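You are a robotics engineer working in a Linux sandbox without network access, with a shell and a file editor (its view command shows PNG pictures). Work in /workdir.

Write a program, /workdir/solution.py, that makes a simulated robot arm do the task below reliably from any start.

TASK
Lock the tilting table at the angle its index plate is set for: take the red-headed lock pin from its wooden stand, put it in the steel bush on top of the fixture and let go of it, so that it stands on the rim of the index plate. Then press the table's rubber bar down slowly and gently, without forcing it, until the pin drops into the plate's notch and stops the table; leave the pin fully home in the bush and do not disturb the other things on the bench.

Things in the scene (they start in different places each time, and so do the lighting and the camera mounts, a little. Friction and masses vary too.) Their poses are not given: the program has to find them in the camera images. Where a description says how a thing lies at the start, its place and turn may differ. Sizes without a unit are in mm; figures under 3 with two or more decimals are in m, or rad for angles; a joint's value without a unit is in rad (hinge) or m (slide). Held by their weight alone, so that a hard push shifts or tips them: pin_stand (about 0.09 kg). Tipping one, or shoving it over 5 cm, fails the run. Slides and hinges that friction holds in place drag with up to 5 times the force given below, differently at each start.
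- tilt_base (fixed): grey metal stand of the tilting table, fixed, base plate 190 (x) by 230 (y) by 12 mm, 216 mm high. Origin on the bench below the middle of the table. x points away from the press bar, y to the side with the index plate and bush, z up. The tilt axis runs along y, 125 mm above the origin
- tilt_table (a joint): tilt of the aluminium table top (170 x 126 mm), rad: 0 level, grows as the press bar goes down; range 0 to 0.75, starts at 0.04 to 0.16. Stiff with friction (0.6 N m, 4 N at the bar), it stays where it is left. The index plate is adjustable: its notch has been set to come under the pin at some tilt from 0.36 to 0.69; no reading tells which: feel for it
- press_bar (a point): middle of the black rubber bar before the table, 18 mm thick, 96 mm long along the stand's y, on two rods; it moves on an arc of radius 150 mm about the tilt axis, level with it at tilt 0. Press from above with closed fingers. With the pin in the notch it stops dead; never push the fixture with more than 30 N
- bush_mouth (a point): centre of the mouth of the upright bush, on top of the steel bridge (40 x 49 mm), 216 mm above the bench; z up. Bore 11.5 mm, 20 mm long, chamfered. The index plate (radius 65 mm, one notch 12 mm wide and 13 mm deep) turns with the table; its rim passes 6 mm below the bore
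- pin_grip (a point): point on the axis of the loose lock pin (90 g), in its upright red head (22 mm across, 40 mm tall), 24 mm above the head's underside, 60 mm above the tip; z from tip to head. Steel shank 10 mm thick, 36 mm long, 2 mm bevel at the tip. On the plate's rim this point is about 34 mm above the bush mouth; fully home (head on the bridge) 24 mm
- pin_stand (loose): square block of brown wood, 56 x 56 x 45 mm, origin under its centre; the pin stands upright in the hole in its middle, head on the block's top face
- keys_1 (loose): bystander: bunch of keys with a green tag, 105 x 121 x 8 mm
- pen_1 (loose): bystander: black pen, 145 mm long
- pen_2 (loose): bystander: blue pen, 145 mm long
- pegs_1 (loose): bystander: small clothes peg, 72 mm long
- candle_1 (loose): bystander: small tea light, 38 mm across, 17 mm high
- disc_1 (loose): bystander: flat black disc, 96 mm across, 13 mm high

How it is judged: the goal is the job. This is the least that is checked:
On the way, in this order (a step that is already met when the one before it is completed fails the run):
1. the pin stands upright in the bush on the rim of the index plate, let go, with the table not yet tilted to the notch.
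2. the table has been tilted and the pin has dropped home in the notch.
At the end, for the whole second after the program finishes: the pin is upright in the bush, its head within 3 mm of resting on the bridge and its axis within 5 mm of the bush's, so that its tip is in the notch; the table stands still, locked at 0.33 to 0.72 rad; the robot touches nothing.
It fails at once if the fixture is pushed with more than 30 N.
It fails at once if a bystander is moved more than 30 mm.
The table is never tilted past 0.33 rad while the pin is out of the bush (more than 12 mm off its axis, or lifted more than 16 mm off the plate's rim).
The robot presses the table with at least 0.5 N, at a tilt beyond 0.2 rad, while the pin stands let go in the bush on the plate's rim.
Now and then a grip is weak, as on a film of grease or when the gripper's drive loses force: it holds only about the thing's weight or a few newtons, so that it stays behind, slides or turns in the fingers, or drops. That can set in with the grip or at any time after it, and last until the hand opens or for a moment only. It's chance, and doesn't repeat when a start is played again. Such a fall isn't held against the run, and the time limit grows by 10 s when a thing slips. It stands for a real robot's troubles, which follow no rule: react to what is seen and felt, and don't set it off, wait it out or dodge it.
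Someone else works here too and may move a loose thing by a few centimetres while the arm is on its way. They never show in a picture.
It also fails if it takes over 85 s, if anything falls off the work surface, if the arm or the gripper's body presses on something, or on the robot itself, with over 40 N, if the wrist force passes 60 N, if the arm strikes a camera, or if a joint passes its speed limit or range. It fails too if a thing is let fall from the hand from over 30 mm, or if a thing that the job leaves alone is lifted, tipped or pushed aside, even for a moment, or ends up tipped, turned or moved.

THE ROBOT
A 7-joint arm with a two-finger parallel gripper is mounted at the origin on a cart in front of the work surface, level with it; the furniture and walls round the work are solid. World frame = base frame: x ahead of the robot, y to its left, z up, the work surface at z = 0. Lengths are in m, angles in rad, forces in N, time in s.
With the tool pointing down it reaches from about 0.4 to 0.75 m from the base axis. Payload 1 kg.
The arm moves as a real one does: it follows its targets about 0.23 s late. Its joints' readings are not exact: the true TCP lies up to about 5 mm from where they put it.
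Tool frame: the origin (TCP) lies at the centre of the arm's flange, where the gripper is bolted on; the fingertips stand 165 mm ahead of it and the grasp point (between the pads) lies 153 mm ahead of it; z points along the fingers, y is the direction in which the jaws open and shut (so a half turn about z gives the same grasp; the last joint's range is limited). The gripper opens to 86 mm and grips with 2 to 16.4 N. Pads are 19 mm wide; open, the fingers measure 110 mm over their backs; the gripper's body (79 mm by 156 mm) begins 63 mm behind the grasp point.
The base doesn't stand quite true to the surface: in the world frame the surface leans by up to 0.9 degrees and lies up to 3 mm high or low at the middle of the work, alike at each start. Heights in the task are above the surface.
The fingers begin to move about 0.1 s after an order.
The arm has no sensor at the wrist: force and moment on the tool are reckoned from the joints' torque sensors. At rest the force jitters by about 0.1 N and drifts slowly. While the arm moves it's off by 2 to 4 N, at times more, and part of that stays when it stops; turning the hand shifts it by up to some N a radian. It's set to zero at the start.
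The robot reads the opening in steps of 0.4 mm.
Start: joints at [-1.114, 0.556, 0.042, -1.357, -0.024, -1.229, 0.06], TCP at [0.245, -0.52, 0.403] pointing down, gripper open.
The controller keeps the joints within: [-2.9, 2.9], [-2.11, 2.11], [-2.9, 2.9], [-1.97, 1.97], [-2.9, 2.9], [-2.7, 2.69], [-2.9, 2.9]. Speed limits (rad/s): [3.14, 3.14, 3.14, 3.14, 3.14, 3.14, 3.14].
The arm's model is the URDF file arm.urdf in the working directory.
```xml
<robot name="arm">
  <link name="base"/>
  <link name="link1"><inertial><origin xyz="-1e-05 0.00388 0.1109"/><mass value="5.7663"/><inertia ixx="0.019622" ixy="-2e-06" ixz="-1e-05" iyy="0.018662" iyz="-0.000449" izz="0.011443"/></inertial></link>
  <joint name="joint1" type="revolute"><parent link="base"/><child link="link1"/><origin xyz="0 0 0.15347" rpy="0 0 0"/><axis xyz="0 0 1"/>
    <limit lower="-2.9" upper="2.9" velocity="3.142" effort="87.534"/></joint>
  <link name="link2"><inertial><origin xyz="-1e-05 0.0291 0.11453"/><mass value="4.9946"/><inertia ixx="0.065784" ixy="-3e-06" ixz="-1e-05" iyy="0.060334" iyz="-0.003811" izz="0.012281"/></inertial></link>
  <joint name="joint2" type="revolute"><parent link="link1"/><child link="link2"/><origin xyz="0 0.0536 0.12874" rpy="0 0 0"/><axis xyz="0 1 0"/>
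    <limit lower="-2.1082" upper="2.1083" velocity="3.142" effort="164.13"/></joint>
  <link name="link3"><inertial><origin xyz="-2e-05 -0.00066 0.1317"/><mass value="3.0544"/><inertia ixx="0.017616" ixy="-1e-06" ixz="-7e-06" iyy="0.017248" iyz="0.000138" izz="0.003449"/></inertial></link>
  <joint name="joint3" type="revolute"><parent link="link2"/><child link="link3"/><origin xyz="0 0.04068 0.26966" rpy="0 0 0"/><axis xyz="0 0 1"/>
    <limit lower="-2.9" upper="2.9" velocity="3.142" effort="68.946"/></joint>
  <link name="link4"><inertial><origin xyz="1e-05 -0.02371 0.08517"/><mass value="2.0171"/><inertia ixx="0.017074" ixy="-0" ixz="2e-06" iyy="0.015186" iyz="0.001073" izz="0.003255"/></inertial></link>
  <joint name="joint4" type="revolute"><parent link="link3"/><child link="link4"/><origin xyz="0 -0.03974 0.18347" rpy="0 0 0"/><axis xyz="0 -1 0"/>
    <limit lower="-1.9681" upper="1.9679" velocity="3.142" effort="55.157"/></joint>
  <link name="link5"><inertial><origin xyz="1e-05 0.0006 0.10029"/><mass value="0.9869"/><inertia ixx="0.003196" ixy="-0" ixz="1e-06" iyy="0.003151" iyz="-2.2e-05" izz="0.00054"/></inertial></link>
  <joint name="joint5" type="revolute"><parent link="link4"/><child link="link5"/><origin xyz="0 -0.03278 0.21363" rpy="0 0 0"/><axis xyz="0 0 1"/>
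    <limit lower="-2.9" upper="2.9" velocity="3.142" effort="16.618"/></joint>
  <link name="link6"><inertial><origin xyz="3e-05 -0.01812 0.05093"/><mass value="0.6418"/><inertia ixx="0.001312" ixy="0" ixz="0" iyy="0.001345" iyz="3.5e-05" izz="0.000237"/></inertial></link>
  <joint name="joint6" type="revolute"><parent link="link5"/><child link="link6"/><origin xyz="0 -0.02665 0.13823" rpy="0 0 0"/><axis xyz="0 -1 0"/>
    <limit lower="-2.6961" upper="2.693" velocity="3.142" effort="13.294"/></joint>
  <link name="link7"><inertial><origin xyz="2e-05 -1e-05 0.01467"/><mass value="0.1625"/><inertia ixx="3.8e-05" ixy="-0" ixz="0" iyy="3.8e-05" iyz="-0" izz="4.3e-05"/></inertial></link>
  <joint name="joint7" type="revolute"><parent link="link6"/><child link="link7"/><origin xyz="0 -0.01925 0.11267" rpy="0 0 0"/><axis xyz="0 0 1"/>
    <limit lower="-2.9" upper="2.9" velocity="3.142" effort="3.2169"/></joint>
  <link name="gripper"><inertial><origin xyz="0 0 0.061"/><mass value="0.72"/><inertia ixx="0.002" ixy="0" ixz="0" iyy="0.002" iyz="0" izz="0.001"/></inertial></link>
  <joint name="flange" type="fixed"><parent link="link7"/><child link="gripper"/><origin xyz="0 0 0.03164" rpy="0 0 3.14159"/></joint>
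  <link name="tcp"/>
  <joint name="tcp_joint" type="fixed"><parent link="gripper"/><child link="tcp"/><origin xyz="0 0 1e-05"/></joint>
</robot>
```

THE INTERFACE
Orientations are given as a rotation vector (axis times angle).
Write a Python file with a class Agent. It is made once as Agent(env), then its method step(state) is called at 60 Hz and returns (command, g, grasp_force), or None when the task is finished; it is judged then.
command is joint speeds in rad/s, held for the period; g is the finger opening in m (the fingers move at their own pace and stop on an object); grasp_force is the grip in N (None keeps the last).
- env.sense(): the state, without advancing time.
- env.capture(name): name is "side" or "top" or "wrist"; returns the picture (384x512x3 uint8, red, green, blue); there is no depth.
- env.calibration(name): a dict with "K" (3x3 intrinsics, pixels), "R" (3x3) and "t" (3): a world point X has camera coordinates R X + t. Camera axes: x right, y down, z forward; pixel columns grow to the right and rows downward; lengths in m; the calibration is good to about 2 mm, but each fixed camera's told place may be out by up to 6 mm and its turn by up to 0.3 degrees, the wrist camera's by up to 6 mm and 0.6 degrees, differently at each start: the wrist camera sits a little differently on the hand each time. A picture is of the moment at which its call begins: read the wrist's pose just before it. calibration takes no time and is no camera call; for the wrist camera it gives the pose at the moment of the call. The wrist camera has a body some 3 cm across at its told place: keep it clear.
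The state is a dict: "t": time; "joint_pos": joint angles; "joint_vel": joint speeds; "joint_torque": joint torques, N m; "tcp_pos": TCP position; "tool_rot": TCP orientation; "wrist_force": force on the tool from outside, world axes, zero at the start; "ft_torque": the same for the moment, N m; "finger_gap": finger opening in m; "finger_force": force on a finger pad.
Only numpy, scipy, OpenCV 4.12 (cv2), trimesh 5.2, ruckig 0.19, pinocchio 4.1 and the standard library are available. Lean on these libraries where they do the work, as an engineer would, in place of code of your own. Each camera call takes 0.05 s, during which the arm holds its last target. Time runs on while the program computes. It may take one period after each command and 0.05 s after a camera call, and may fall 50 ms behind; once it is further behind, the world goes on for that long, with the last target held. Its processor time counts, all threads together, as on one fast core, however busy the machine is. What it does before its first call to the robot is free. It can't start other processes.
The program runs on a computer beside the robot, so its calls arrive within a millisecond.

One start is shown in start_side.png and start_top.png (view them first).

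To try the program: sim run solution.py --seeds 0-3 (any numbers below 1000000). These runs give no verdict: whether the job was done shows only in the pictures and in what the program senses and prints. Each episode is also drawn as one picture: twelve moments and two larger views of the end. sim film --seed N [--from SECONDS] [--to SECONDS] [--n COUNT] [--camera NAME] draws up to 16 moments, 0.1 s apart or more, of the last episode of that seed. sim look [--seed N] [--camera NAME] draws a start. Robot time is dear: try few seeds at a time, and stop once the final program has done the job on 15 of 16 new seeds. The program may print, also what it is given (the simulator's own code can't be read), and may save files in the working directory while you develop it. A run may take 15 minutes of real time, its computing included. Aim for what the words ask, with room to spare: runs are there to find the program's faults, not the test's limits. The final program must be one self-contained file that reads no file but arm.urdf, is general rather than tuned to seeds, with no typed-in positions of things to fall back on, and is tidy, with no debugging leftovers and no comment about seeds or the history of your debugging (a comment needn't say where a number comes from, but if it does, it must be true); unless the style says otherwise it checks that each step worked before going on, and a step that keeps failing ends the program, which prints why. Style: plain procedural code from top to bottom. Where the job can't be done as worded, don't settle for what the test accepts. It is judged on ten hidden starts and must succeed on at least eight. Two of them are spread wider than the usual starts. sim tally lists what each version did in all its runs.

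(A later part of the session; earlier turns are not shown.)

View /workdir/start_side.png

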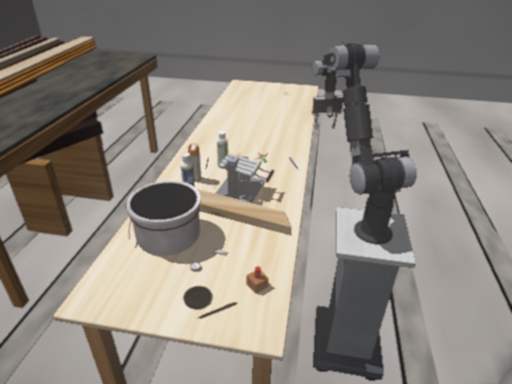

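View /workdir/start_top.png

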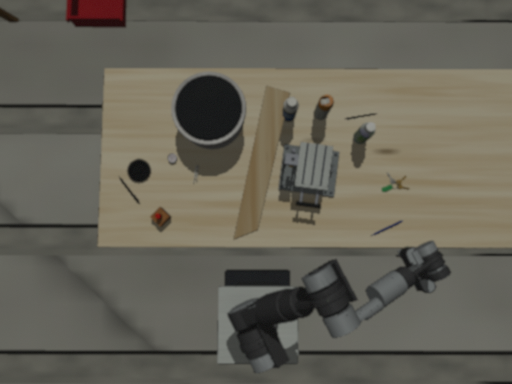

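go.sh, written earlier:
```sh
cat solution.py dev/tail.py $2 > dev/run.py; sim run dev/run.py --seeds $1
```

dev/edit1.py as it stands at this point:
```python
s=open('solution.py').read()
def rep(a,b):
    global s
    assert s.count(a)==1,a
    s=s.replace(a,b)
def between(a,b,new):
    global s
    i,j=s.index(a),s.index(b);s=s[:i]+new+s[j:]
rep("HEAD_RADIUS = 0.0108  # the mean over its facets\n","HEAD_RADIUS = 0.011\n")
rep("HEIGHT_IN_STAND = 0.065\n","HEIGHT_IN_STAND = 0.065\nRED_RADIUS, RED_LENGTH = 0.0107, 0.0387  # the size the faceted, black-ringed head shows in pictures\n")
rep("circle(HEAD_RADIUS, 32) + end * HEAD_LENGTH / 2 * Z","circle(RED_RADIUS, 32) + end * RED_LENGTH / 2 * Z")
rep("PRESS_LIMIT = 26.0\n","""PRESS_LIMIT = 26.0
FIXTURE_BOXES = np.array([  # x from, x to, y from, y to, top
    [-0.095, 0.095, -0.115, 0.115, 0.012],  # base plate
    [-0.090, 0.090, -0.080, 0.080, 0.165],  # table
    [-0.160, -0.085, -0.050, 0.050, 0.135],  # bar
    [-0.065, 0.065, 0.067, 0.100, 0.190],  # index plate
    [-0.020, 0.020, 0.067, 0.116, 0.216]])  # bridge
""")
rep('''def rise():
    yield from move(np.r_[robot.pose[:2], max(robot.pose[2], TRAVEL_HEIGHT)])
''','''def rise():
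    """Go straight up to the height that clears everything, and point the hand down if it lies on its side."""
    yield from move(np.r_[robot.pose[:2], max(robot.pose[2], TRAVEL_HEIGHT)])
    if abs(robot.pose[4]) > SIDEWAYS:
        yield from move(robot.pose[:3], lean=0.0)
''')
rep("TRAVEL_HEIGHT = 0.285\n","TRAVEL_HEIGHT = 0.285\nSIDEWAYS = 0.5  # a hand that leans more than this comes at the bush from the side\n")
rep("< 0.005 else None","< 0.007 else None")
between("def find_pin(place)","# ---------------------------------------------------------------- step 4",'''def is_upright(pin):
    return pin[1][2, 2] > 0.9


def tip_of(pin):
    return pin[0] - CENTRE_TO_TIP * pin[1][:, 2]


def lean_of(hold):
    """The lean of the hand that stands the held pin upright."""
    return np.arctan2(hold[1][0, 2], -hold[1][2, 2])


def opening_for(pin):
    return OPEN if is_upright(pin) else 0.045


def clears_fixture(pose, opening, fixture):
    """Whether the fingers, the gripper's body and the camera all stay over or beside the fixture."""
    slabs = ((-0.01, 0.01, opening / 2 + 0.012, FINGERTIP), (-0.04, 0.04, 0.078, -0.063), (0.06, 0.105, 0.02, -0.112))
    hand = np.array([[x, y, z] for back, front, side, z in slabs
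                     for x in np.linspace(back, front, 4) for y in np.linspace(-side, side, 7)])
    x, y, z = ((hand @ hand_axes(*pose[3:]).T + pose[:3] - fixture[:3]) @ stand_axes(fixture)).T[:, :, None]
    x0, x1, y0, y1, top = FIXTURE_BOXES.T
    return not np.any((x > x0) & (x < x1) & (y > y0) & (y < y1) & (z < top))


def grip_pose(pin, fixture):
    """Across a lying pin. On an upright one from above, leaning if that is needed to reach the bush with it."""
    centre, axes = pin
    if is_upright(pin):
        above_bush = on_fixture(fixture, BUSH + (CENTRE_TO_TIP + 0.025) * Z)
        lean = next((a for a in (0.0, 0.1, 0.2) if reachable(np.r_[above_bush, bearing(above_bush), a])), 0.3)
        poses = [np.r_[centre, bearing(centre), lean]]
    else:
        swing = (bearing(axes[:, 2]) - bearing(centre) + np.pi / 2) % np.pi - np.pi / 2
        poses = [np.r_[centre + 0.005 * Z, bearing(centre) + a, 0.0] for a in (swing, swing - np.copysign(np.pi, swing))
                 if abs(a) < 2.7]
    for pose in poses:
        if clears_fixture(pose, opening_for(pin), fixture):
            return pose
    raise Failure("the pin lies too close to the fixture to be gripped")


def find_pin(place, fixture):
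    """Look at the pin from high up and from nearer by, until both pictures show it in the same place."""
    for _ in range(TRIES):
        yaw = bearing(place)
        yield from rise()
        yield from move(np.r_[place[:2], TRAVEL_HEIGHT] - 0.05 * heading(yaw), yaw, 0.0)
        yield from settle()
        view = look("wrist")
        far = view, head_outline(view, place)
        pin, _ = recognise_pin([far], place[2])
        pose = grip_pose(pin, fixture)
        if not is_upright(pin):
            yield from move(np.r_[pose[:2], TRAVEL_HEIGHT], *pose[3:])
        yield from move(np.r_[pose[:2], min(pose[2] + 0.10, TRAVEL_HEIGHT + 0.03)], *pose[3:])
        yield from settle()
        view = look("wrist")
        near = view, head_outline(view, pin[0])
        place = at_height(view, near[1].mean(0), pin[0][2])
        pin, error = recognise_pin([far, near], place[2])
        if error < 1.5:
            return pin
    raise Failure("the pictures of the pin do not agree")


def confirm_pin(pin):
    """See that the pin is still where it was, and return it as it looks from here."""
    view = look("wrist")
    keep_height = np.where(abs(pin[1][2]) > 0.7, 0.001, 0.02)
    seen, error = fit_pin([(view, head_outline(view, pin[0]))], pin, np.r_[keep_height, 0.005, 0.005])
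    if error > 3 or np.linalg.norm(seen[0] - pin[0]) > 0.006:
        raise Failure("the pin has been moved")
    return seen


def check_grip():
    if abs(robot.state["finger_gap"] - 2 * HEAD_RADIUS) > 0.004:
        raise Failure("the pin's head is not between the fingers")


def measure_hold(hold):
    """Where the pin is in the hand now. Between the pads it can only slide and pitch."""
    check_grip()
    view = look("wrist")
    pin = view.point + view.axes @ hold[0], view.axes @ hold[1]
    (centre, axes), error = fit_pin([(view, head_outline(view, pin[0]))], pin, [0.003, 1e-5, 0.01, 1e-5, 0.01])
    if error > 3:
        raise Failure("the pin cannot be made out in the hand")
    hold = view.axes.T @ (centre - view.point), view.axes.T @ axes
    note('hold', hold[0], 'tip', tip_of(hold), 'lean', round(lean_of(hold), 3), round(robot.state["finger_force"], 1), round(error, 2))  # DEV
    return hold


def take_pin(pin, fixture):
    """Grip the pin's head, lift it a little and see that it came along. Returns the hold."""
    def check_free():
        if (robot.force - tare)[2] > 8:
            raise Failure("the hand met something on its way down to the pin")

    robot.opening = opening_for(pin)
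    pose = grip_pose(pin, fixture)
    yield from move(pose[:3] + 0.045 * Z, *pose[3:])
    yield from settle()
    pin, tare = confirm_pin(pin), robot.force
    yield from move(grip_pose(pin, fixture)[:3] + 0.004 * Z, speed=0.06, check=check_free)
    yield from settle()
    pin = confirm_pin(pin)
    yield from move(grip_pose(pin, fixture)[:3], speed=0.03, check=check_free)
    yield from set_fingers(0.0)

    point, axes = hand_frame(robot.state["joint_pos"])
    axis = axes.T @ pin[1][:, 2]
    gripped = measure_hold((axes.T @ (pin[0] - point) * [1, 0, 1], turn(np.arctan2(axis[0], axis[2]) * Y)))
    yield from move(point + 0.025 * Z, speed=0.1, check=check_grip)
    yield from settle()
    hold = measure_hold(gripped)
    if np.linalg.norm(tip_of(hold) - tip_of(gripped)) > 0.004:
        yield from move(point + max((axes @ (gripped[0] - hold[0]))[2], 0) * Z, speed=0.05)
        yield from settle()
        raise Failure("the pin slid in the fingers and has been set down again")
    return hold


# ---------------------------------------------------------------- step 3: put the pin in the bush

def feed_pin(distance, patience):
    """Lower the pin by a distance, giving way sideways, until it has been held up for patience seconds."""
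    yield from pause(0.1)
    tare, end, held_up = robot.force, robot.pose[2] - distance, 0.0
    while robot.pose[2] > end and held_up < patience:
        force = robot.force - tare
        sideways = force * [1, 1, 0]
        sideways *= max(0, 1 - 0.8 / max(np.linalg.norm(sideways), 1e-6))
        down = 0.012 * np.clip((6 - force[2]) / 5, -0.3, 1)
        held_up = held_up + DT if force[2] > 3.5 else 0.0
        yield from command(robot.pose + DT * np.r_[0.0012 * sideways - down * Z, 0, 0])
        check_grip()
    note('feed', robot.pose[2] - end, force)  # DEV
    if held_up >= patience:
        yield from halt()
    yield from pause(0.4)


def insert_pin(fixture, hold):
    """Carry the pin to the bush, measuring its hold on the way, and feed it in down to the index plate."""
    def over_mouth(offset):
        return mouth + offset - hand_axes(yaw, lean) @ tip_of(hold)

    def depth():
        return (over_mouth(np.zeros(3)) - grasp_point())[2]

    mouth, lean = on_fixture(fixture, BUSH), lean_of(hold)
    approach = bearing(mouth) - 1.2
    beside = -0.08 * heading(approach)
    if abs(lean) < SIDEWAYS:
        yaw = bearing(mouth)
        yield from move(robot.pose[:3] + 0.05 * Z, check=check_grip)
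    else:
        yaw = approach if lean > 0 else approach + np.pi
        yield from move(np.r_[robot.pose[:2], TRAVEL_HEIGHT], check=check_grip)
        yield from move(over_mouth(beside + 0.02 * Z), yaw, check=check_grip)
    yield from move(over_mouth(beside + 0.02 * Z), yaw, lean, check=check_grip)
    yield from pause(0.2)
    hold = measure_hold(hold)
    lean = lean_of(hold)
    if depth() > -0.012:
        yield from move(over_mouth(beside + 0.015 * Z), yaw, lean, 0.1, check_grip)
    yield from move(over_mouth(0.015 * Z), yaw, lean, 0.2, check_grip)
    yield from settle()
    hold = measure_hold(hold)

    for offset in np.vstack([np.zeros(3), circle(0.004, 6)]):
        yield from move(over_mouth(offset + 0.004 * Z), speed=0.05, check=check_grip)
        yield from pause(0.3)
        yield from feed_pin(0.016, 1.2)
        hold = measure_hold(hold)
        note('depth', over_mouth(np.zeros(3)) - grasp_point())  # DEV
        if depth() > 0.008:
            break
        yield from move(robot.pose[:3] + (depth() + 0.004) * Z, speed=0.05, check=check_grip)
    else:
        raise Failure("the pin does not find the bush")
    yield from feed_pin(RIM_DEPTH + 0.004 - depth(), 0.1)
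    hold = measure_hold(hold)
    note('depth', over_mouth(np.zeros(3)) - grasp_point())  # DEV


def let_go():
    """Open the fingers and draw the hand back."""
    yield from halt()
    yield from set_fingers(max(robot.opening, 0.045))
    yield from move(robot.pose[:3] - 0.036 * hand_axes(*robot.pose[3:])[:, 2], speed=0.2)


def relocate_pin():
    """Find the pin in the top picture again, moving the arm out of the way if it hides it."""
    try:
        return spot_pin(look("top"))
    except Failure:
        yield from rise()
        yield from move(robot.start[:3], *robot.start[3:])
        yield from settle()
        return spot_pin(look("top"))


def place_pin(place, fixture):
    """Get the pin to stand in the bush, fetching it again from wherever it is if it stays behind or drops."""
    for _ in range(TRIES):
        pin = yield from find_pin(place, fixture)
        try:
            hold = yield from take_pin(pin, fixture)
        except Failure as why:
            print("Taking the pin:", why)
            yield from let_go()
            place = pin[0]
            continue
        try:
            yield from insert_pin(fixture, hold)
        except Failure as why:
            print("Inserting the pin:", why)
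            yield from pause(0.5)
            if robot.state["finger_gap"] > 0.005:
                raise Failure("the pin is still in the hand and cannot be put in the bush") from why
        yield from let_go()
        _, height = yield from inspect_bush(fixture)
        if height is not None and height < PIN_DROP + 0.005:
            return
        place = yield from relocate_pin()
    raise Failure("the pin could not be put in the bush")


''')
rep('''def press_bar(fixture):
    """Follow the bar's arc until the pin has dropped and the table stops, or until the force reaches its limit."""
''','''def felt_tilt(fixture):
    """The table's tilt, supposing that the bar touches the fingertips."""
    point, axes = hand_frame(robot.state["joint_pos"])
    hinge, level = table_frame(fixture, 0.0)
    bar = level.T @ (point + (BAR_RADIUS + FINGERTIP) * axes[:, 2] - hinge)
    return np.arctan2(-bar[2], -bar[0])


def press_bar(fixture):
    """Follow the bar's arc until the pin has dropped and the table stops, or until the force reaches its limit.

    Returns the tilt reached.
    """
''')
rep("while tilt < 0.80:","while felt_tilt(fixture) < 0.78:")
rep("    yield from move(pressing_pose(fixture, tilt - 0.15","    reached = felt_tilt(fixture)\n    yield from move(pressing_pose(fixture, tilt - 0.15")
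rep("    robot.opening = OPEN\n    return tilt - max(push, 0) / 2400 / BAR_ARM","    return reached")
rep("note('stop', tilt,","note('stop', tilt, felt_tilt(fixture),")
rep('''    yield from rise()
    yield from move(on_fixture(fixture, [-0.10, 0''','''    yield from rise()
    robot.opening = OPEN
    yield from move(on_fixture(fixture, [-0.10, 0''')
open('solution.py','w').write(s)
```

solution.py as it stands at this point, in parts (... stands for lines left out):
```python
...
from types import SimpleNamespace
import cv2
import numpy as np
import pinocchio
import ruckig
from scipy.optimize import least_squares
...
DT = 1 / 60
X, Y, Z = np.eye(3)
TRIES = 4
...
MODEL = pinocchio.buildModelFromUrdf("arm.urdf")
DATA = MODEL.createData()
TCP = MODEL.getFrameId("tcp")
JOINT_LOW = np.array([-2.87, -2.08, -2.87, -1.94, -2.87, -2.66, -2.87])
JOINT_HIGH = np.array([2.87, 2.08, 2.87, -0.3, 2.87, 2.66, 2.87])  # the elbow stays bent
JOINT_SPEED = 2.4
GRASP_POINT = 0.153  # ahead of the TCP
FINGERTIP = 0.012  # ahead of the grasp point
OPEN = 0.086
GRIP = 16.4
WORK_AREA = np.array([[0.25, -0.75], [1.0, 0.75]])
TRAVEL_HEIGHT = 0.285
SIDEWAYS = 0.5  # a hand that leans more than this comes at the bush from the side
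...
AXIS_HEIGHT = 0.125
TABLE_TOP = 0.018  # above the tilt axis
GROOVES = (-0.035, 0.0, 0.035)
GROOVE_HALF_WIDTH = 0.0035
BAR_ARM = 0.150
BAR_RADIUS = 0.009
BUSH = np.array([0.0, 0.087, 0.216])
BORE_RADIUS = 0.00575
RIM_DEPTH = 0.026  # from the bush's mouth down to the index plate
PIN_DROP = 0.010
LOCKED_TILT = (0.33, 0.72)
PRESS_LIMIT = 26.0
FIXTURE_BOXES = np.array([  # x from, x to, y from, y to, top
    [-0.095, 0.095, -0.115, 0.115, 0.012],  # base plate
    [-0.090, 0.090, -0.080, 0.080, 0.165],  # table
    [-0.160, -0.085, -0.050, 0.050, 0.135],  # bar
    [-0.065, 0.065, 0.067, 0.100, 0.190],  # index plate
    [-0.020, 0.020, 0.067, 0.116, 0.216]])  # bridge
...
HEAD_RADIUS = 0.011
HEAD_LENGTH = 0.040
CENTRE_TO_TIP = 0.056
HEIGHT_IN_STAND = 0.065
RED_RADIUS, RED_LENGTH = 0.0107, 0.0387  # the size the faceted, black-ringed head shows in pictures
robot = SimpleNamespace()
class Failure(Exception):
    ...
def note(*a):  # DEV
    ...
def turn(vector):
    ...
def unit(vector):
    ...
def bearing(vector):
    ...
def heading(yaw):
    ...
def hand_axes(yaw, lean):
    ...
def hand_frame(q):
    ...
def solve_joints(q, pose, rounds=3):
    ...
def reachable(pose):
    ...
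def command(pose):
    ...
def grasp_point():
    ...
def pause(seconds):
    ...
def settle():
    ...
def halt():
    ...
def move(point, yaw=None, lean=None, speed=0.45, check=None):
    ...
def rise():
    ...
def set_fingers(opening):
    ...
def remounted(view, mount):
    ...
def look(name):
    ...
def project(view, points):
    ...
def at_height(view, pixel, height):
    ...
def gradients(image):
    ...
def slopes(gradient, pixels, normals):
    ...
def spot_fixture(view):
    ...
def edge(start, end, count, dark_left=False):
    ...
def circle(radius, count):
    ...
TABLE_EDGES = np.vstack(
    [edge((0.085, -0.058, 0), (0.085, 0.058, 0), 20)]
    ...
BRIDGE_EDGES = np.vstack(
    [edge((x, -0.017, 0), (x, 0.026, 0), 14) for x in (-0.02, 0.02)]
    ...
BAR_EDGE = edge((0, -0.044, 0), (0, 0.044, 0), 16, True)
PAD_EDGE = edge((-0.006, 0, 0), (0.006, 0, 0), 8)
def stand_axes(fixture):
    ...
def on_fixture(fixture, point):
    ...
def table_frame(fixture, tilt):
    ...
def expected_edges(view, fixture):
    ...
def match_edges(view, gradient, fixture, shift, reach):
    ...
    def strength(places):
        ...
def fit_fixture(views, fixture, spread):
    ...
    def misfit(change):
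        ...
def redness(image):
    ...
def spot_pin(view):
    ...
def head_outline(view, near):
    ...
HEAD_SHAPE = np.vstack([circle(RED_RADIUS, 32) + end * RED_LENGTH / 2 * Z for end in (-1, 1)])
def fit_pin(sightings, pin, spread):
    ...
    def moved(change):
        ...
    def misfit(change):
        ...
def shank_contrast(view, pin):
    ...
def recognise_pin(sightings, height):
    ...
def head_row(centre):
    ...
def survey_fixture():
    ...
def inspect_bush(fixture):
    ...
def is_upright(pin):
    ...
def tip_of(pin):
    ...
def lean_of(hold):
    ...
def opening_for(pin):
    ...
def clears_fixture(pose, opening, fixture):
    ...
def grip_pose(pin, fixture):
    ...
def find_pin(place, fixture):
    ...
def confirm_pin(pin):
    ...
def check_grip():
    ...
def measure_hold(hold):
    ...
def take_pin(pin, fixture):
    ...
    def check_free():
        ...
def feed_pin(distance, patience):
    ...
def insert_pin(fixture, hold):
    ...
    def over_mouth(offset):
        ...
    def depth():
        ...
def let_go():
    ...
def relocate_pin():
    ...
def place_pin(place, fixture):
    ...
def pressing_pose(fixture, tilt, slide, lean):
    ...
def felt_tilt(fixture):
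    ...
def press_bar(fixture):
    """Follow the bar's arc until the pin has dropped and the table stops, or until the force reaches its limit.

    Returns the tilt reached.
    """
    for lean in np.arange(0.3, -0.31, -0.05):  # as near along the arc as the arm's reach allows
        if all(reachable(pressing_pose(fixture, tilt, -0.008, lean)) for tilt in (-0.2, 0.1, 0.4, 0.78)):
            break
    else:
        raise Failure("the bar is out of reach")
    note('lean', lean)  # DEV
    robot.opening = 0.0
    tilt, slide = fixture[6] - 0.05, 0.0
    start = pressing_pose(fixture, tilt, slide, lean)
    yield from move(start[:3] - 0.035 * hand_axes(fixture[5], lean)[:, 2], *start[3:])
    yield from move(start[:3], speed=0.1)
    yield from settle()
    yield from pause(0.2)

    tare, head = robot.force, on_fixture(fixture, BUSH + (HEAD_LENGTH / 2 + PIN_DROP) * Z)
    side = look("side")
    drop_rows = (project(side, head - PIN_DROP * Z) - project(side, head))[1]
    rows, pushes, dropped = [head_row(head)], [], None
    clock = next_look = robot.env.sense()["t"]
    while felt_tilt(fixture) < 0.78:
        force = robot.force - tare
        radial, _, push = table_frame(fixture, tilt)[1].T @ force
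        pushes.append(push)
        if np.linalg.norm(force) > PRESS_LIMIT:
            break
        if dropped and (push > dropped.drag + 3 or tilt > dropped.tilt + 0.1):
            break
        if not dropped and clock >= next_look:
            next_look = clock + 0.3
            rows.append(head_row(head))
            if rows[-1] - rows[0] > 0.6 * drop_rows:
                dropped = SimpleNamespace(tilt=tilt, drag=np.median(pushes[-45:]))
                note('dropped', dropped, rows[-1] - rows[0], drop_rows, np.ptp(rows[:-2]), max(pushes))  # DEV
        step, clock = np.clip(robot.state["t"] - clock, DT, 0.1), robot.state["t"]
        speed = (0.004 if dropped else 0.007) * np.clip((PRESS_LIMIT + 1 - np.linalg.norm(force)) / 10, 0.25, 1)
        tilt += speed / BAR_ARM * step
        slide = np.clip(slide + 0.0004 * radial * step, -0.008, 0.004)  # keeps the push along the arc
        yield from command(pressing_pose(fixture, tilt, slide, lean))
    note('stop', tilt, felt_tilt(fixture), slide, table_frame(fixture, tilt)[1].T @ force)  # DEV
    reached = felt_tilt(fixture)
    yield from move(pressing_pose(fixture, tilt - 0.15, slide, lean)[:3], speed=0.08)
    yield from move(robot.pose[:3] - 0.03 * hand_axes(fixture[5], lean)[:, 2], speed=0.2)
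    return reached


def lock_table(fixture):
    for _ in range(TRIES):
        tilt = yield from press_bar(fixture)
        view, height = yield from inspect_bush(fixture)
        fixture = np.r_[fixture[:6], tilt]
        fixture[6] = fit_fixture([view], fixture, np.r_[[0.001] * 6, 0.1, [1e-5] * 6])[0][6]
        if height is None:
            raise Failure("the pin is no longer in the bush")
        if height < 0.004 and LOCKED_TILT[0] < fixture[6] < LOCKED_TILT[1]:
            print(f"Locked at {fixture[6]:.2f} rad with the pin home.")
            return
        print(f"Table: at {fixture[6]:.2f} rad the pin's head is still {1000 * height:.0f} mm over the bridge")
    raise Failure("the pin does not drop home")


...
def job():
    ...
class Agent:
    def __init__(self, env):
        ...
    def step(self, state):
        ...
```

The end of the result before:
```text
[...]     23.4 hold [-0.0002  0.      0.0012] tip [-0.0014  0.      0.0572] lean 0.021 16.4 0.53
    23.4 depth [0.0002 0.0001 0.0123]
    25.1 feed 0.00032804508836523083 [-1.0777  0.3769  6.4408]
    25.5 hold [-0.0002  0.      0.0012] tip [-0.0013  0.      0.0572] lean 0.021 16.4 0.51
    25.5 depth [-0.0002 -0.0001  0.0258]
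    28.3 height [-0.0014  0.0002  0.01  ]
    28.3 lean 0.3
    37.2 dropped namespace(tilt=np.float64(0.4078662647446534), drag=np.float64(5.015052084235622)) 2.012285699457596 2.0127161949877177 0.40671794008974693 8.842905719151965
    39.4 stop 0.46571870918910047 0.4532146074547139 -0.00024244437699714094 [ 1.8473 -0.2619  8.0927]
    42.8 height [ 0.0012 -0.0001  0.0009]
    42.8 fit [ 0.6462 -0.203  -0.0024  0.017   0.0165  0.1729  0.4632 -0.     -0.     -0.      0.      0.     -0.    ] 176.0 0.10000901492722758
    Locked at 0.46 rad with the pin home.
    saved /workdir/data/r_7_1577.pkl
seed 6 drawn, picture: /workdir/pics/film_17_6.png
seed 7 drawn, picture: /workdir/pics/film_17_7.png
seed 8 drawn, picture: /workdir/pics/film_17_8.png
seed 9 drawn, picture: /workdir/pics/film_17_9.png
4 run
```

```bash
cd /workdir; cat > dev/edit2.py <<'E'
exec(open('dev/edit1.py').read().split('rep("HEAD_RADIUS')[0])
rep('''        if dropped and (push > dropped.drag + 3 or tilt > dropped.tilt + 0.1):
            break
''','''        if dropped and (push > dropped.drag + 3 or tilt > dropped.tilt + 0.1 or felt_tilt(fixture) > LAST_NOTCH):
            break
''')
rep("LOCKED_TILT = (0.33, 0.72)\n","LAST_NOTCH = 0.69\n")
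rep("if height < 0.004 and LOCKED_TILT[0] < fixture[6] < LOCKED_TILT[1]:","if height < 0.003:")
open('solution.py','w').write(s)
E
python3 dev/edit2.py
cat > dev/drop.py <<'E'
_take = take_pin; _T = []
def take_pin(p, f):
    h = yield from _take(p, f)
    _T.append(robot.state['t']); return h
_A2 = Agent
class Agent(_A2):
    def step(self, s):
        c = _A2.step(self, s)
        if c is not None and _T and DELAY < s['t'] - _T[0] < DELAY + 0.25: c = (c[0], 0.026, c[2])
        return c
E
for p in "10 0.8" "11 1.3" "12 1.7"; do set -- $p; (echo "DELAY=$2"; cat dev/drop.py) > dev/d.py; sh dev/go.sh $1 dev/d.py; done
```

```text
seed 10: ran (63.88 s, 0.65 s of it while the program computed)
  peaks (forces smoothed over 0.04 s; joint_speed as a share of its limit): {'wrist_N': 11.12, 'joint_speed': 0.57}
  printed:
    0.0 spot pin 0.39631181955337524 (162, 215)
    0.0 spot [ 4.9784  0.672  -0.244  -0.2094]
    6.7 fit [ 0.6711 -0.2413 -0.0037  0.02    0.015  -0.2062  0.1221  0.0027  0.004  -0.0008 -0.0013 -0.0033 -0.0084] 208.0 0.10827447157031067
    9.8 head [0.4191 0.367  0.0589] [-0.0001  0.     -0.0061  0.0086  0.0059] 0.19944718892442098
    9.8 head [0.4083 0.358  0.0041] [-0.0609  0.0015  0.0141 -0.0576 -0.0273] 1.5802928230563396
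    11.3 head [0.4198 0.3678 0.0672] [ 0.0037  0.003   0.0083 -0.0051  0.0263] 0.3404835964469001
    11.3 head [0.4115 0.3607 0.0453] [-0.0136  0.      0.0062 -0.0056 -0.7533] 1.6684002007610277
    12.4 head [0.4204 0.3685 0.0685] [ 0.0006  0.0007  0.0013  0.0001 -0.0007] 0.5030392813769453
    13.6 head [0.4216 0.3695 0.0703] [ 0.0011  0.001   0.0019  0.0009 -0.0007] 0.4105211753960362
    14.5 head [0.4222 0.3697 0.0707] [-0.0006  0.      0.0004 -0.      0.0004] 0.3846679987392918
    14.5 hold [ 0.0016  0.     -0.001 ] tip [0.0005 0.     0.055 ] lean 0.019 16.4 0.38
    15.5 head [0.4223 0.3696 0.0953] [-0.      0.     -0.     -0.      0.0004] 0.36979835266539574
    15.5 hold [ 0.0016  0.     -0.001 ] tip [0.0006 0.     0.055 ] lean 0.019 16.4 0.37
    Inserting the pin: the pin's head is not between the fingers
    21.4 spot pin 0.3916390836238861 (162, 215)
    24.3 head [0.4187 0.3676 0.059 ] [-0.     -0.     -0.006   0.0035  0.0025] 0.1849219401750645
    24.3 head [0.4077 0.3591 0.0062] [-0.0588  0.0008  0.0139 -0.0503 -0.0258] 1.5874492436537482
    26.2 head [0.4194 0.3684 0.0669] [ 0.0035  0.0029  0.0079 -0.0062  0.0245] 0.27493163450379826
    26.2 head [0.4112 0.3612 0.045 ] [-0.0141 -0.0001  0.0063  0.0044 -0.7503] 1.717794872756599
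    27.2 head [0.4201 0.3691 0.0685] [ 0.0007  0.0008  0.0016  0.0004 -0.0005] 0.46128953981667575
    28.5 head [0.4214 0.3702 0.0704] [ 0.0012  0.0011  0.002   0.0007 -0.0005] 0.47702287114858566
    29.4 head [0.4215 0.3701 0.0703] [-0.0001  0.     -0.0001 -0.      0.0017] 0.39279511366966635
    29.4 hold [ 0.001   0.     -0.0004] tip [0.     0.     0.0556] lean 0.017 16.4 0.39
    30.4 head [0.4217 0.3699 0.095 ] [-0.      0.      0.0001 -0.     -0.0001] 0.38875052300807056
    30.4 hold [ 0.001   0.     -0.0004] tip [0.     0.     0.0556] lean 0.018 16.4 0.39
    33.1 head [ 0.6785 -0.0795  0.2845] [ 0.0001  0.     -0.0071  0.     -0.0005] 0.46191529397606246
    33.1 hold [0.0008 0.     0.0067] tip [-0.0002  0.      0.0627] lean 0.018 16.4 0.46
    34.5 head [ 0.6925 -0.1599  0.2852] [-0.0003  0.      0.0003  0.      0.001 ] 0.3885382930916649
    34.5 hold [0.0011 0.     0.0064] tip [0.0001 0.     0.0624] lean 0.017 16.4 0.39
    36.7 feed -0.00018330371374675192 [-0.9388  0.1439  1.0287]
    37.1 head [ 0.6921 -0.1604  0.2578] [-0.      0.      0.0001  0.      0.0001] 0.4096796495225135
    37.1 hold [0.0011 0.     0.0063] tip [0.0002 0.     0.0623] lean 0.017 16.4 0.41
    37.1 depth [-0.0001 -0.      0.0119]
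    38.8 feed -9.429183304990318e-05 [-0.6694  0.9486  0.4598]
    39.2 head [ 0.6922 -0.1606  0.2439] [ 0.0005 -0.     -0.0005  0.     -0.0043] 0.45685680699060643
    39.2 hold [0.0006 0.     0.0069] tip [-0.0006  0.      0.0629] lean 0.021 16.4 0.46
    39.2 depth [0.0002 0.0001 0.0258]
    42.1 head [ 0.6921 -0.1608  0.2435] [-0.0005  0.0001  0.0098  0.0066 -0.0349] 0.38004114260307775
    42.1 height [-0.0005  0.0001  0.0098]
    42.1 lean 0.3
    56.8 dropped namespace(tilt=np.float64(0.64911184713131), drag=np.float64(6.121334830002418)) 1.536346970282187 1.957691981974392 0.6676305319418052 9.772157364630559
    58.9 stop 0.7047402915757525 0.6886158172771919 0.0002604021607355693 [ 1.0581 -0.4157  9.217 ]
    62.4 head [ 0.6928 -0.1609  0.2345] [ 0.0003 -0.      0.0008  0.0222  0.0242] 0.4371698575127767
    62.4 height [ 0.0003 -0.      0.0008]
    62.4 fit [ 0.6713 -0.2414 -0.0037  0.0189  0.0147 -0.2055  0.7045 -0.      0.     -0.      0.     -0.     -0.    ] 190.0 0.11661744337624945
    Locked at 0.70 rad with the pin home.
    saved /workdir/data/r_9_1661.pkl
seed 10 drawn, picture: /workdir/pics/film_18_10.png
1 run
seed 11: ran (70.03 s, 0.63 s of it while the program computed)
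  peaks (forces smoothed over 0.04 s; joint_speed as a share of its limit): {'wrist_N': 29.77, 'joint_speed': 0.58}
  printed:
    0.0 spot pin 0.5503219366073608 (164, 232)
    0.0 spot [ 4.659   0.54   -0.304  -0.3142]
    6.4 fit [ 0.5497 -0.2953 -0.0037  0.0196  0.0122 -0.2775  0.0765  0.0033  0.0001 -0.0002 -0.0041  0.0089 -0.0014] 205.66666666666666 0.19721130188152794
    9.6 head [0.3709 0.3732 0.0585] [-0.      0.0001 -0.0065 -0.0068  0.0089] 0.1540828685489032
    9.6 head [0.3633 0.3626 0.0035] [-0.0615  0.0001  0.013  -0.0101 -0.0228] 1.6715018895004286
    11.0 head [0.3711 0.3742 0.0681] [ 0.0037  0.0037  0.0096 -0.0181  0.0274] 0.3025067915749105
    11.0 head [0.3629 0.3657 0.0438] [-0.0146 -0.0001  0.0066 -0.0244 -0.7183] 1.778583840835637
    12.6 head [0.3713 0.3747 0.0687] [ 0.0002  0.0004  0.0007  0.0017 -0.0013] 0.3960733306754606
    13.9 head [0.3722 0.3757 0.0703] [ 0.0009  0.001   0.0016  0.0031 -0.0016] 0.4521388110181932
    14.8 head [0.3726 0.3758 0.0706] [-0.0004  0.      0.0003 -0.      0.0064] 0.43127129889942084
    14.8 hold [ 0.0019  0.     -0.0009] tip [0.0009 0.     0.0551] lean 0.017 16.4 0.43
    15.7 head [0.3726 0.3757 0.0951] [ 0.      0.      0.     -0.      0.0044] 0.37933942904139734
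    15.7 hold [ 0.0019  0.     -0.0009] tip [0.0012 0.     0.0551] lean 0.013 16.4 0.38
    Inserting the pin: the pin's head is not between the fingers
    21.6 spot pin 0.5286979675292969 (220, 213)
    24.0 head [0.4612 0.1692 0.1556] [ 0.0057  0.0017  0.0906 -0.0009  0.0146] 3.981033520116217
    24.0 head [0.4524 0.1667 0.0121] [-0.0529  0.0032 -0.      0.0014 -0.0025] 0.3862394901482503
    24.0 shank [np.float32(0.5053684), np.float32(0.08350585)]
    27.0 head [0.453  0.1671 0.0133] [-0.0003  0.0004  0.0012  0.735   0.2178] 0.7285805174801226
    27.0 head [0.4531 0.1666 0.0122] [ 0.0001  0.0002  0.0001 -0.0054  0.0229] 0.5641473453467626
    28.1 head [0.4537 0.1667 0.0123] [ 0.0009 -0.0009 -0.0003  0.0008 -0.0009] 0.971383256996586
    29.7 head [0.4539 0.167  0.013 ] [ 0.0001  0.0007  0.0004  0.0008 -0.0005] 1.6568493932967954
    30.4 head [0.4538 0.1671 0.0134] [-0.0004  0.      0.0001  0.      0.0027] 1.6262429844788817
    30.4 hold [0.0004 0.     0.0048] tip [0.0394 0.     0.045 ] lean -0.771 16.4 1.63
    31.4 head [0.4532 0.1671 0.0377] [-0.      0.     -0.0003  0.      0.0038] 1.6243890469459303
    31.4 hold [0.0006 0.     0.005 ] tip [0.0398 0.     0.045 ] lean -0.774 16.4 1.62
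    35.3 head [ 0.5768 -0.1358  0.2904] [-0.0001  0.     -0.0001  0.      0.0031] 1.6658469564441705
    35.3 hold [0.0007 0.     0.0049] tip [0.04   0.     0.0448] lean -0.777 16.4 1.67
    36.8 head [ 0.5764 -0.2155  0.2841] [-0.      0.      0.      0.      0.0028] 1.6452087956881087
    36.8 hold [0.0008 0.     0.0049] tip [0.0401 0.     0.0447] lean -0.78 16.4 1.65
    39.0 feed -0.00019999999999820162 [-0.6734  0.1311  0.7716]
    39.4 head [ 0.5764 -0.2159  0.2575] [ 0.0001  0.     -0.      0.      0.0029] 1.6402434201255918
    39.4 hold [0.0007 0.     0.005 ] tip [0.0402 0.     0.0447] lean -0.783 16.4 1.64
    39.4 depth [-0.0001 -0.0003  0.0121]
    41.3 feed 0.0003765441728204588 [ 1.5699 -0.1643  3.6056]
    41.7 head [ 0.5763 -0.2195  0.2401] [ 0.003   0.     -0.0007  0.      0.0045] 2.135274796627579
    41.7 hold [-0.0009  0.      0.0076] tip [0.0388 0.     0.0471] lean -0.788 16.4 2.14
    41.7 depth [-0.0001  0.0031  0.0294]
    46.7 head [ 0.5746 -0.2193  0.2252] [-0.0008 -0.0036 -0.0083 -0.6291 -0.3099] 1.1291617110286782
    46.7 height [-0.0008 -0.0036 -0.0083]
    46.7 lean 0.050000000000000044
    65.5 stop 0.7962881463660076 0.7395619811715928 0.0038186847797335747 [ 8.0623  0.9263 24.8701]
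    68.5 head [ 0.5747 -0.2189  0.2246] [-0.0008 -0.0032 -0.0089 -0.691  -0.3234] 0.9464965449943293
    68.5 height [-0.0008 -0.0032 -0.0089]
    68.5 fit [ 0.5498 -0.2953 -0.0043  0.019   0.0119 -0.2771  0.7651 -0.      0.     -0.      0.     -0.      0.    ] 209.0 0.11228571857118061
    Locked at 0.77 rad with the pin home.
    saved /workdir/data/r_10_1685.pkl
seed 11 drawn, picture: /workdir/pics/film_19_11.png
1 run
seed 12: ran (41.97 s, 0.42 s of it while the program computed)
  peaks (forces smoothed over 0.04 s; joint_speed as a share of its limit): {'wrist_N': 2.2, 'joint_speed': 0.57}
  printed:
    0.0 spot pin 0.5379136204719543 (160, 220)
    0.0 spot [ 4.9464  0.6    -0.132  -0.2094]
    6.8 fit [ 0.5954 -0.1307 -0.0021  0.0175  0.0199 -0.1857  0.1088 -0.003   0.0001  0.0055 -0.0021 -0.0052 -0.0021] 207.0 0.18874493624345548
    9.6 head [0.3864 0.3816 0.0572] [-0.0002 -0.0001 -0.0078 -0.0109  0.0201] 0.13770204299208333
    9.6 head [0.3768 0.3715 0.0054] [-0.0596  0.0008  0.0141 -0.0378 -0.0237] 1.7589306617102187
    11.4 head [0.3871 0.3826 0.0667] [ 0.0035  0.0035  0.0095 -0.0181  0.0273] 0.3219183137611651
    11.4 head [0.3786 0.3741 0.0409] [-0.0164  0.0001  0.007  -0.0204 -0.7401] 2.0064923514611452
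    12.4 head [0.388  0.3838 0.0694] [ 0.0009  0.0011  0.0027  0.0011 -0.0001] 0.39157457656889405
    13.6 head [0.3889 0.3847 0.0707] [ 0.0008  0.0009  0.0014  0.002  -0.0011] 0.4828875534021108
    14.5 head [0.3893 0.3842 0.0706] [ 0.      0.     -0.0001 -0.      0.0062] 0.4405483247762277
    14.5 hold [ 0.0014  0.     -0.0004] tip [0.0002 0.     0.0556] lean 0.02 16.4 0.44
    16.0 head [0.389  0.3844 0.0955] [ 0.0001  0.     -0.0001 -0.      0.0024] 0.4376511228028847
    16.0 hold [ 0.0013  0.     -0.0003] tip [0.0003 0.     0.0557] lean 0.018 16.4 0.44
    Inserting the pin: the pin's head is not between the fingers
    21.4 head [ 0.613  -0.0488  0.2816] [-0.0043  0.0005  0.0465 -0.0174 -0.1473] 31.164892426747002
    21.4 height [-0.0043  0.0005  0.0465]
    21.4 spot pin 0.49288496375083923 (216, 164)
    23.4 head [0.6235 0.1822 0.0066] [-0.0038 -0.0005 -0.0584  0.0361 -0.7108] 0.5503487602656464
    23.4 head [ 0.6226  0.1821 -0.0051] [-0.0701 -0.0002  0.0048 -0.0128 -0.145 ] 0.17719671841624632
    23.4 shank [np.float32(0.0013999608), np.float32(0.45986292)]
    25.8 head [0.6238 0.1826 0.0107] [ 0.0057  0.0004  0.0158  0.0357 -0.7238] 0.6972916621709828
    25.8 head [0.6236 0.1826 0.0105] [ 0.0155  0.0001 -0.0056  0.0008 -0.0432] 0.32541415045363636
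    25.8 shank [np.float32(0.0014212033), np.float32(0.38753936)]
    26.8 head [0.6204 0.1826 0.0057] [-0.0046 -0.0002 -0.0035  0.0001 -0.    ] 5.839483185688107
    Taking the pin: the pin has been moved
    29.9 head [0.6232 0.182  0.0049] [-0.0004 -0.0002 -0.0055  0.019  -0.7262] 0.5762207750488187
    29.9 head [ 0.6224  0.1818 -0.0056] [-0.016  -0.0004  0.0013  0.0001 -0.1588] 0.19899049477123754
    29.9 shank [np.float32(0.0013644283), np.float32(0.45967886)]
    32.2 head [0.6237 0.1826 0.0106] [ 0.0059  0.0002  0.0161  0.0317 -0.7293] 0.6921581697991066
    32.2 head [0.6237 0.1826 0.0105] [ 0.0161 -0.0001 -0.0058  0.0003 -0.0442] 0.3410868208353861
    32.2 shank [np.float32(0.0009834663), np.float32(0.24377537)]
    33.2 head [0.6202 0.1826 0.0055] [-0.0049 -0.0002 -0.0036  0.0002  0.0001] 5.688806520901109
    Taking the pin: the pin has been moved
    36.4 head [0.6234 0.182  0.0075] [-0.0002 -0.0001 -0.003   0.019  -0.714 ] 0.5658614281511405
    36.4 head [ 0.6225  0.1818 -0.0033] [-0.0138 -0.0003  0.0012 -0.0006 -0.1418] 0.17461707470173451
    36.4 shank [np.float32(0.0015532699), np.float32(0.45951155)]
    38.8 head [0.6237 0.1825 0.0105] [ 0.005   0.0002  0.0138  0.0294 -0.7285] 0.6673027694483948
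    38.8 head [0.6236 0.1826 0.0105] [ 0.0138 -0.     -0.0049  0.0003 -0.042 ] 0.3167036568807817
    38.8 shank [np.float32(0.00056699984), np.float32(0.45852745)]
    39.7 head [0.6209 0.1827 0.0065] [-0.0039 -0.0002 -0.0029  0.0002  0.0001] 5.754920697904084
    Taking the pin: the pin has been moved
    Stopped: the pin could not be put in the bush
    saved /workdir/data/r_11_1709.pkl
seed 12 drawn, picture: /workdir/pics/film_20_12.png
1 run
```

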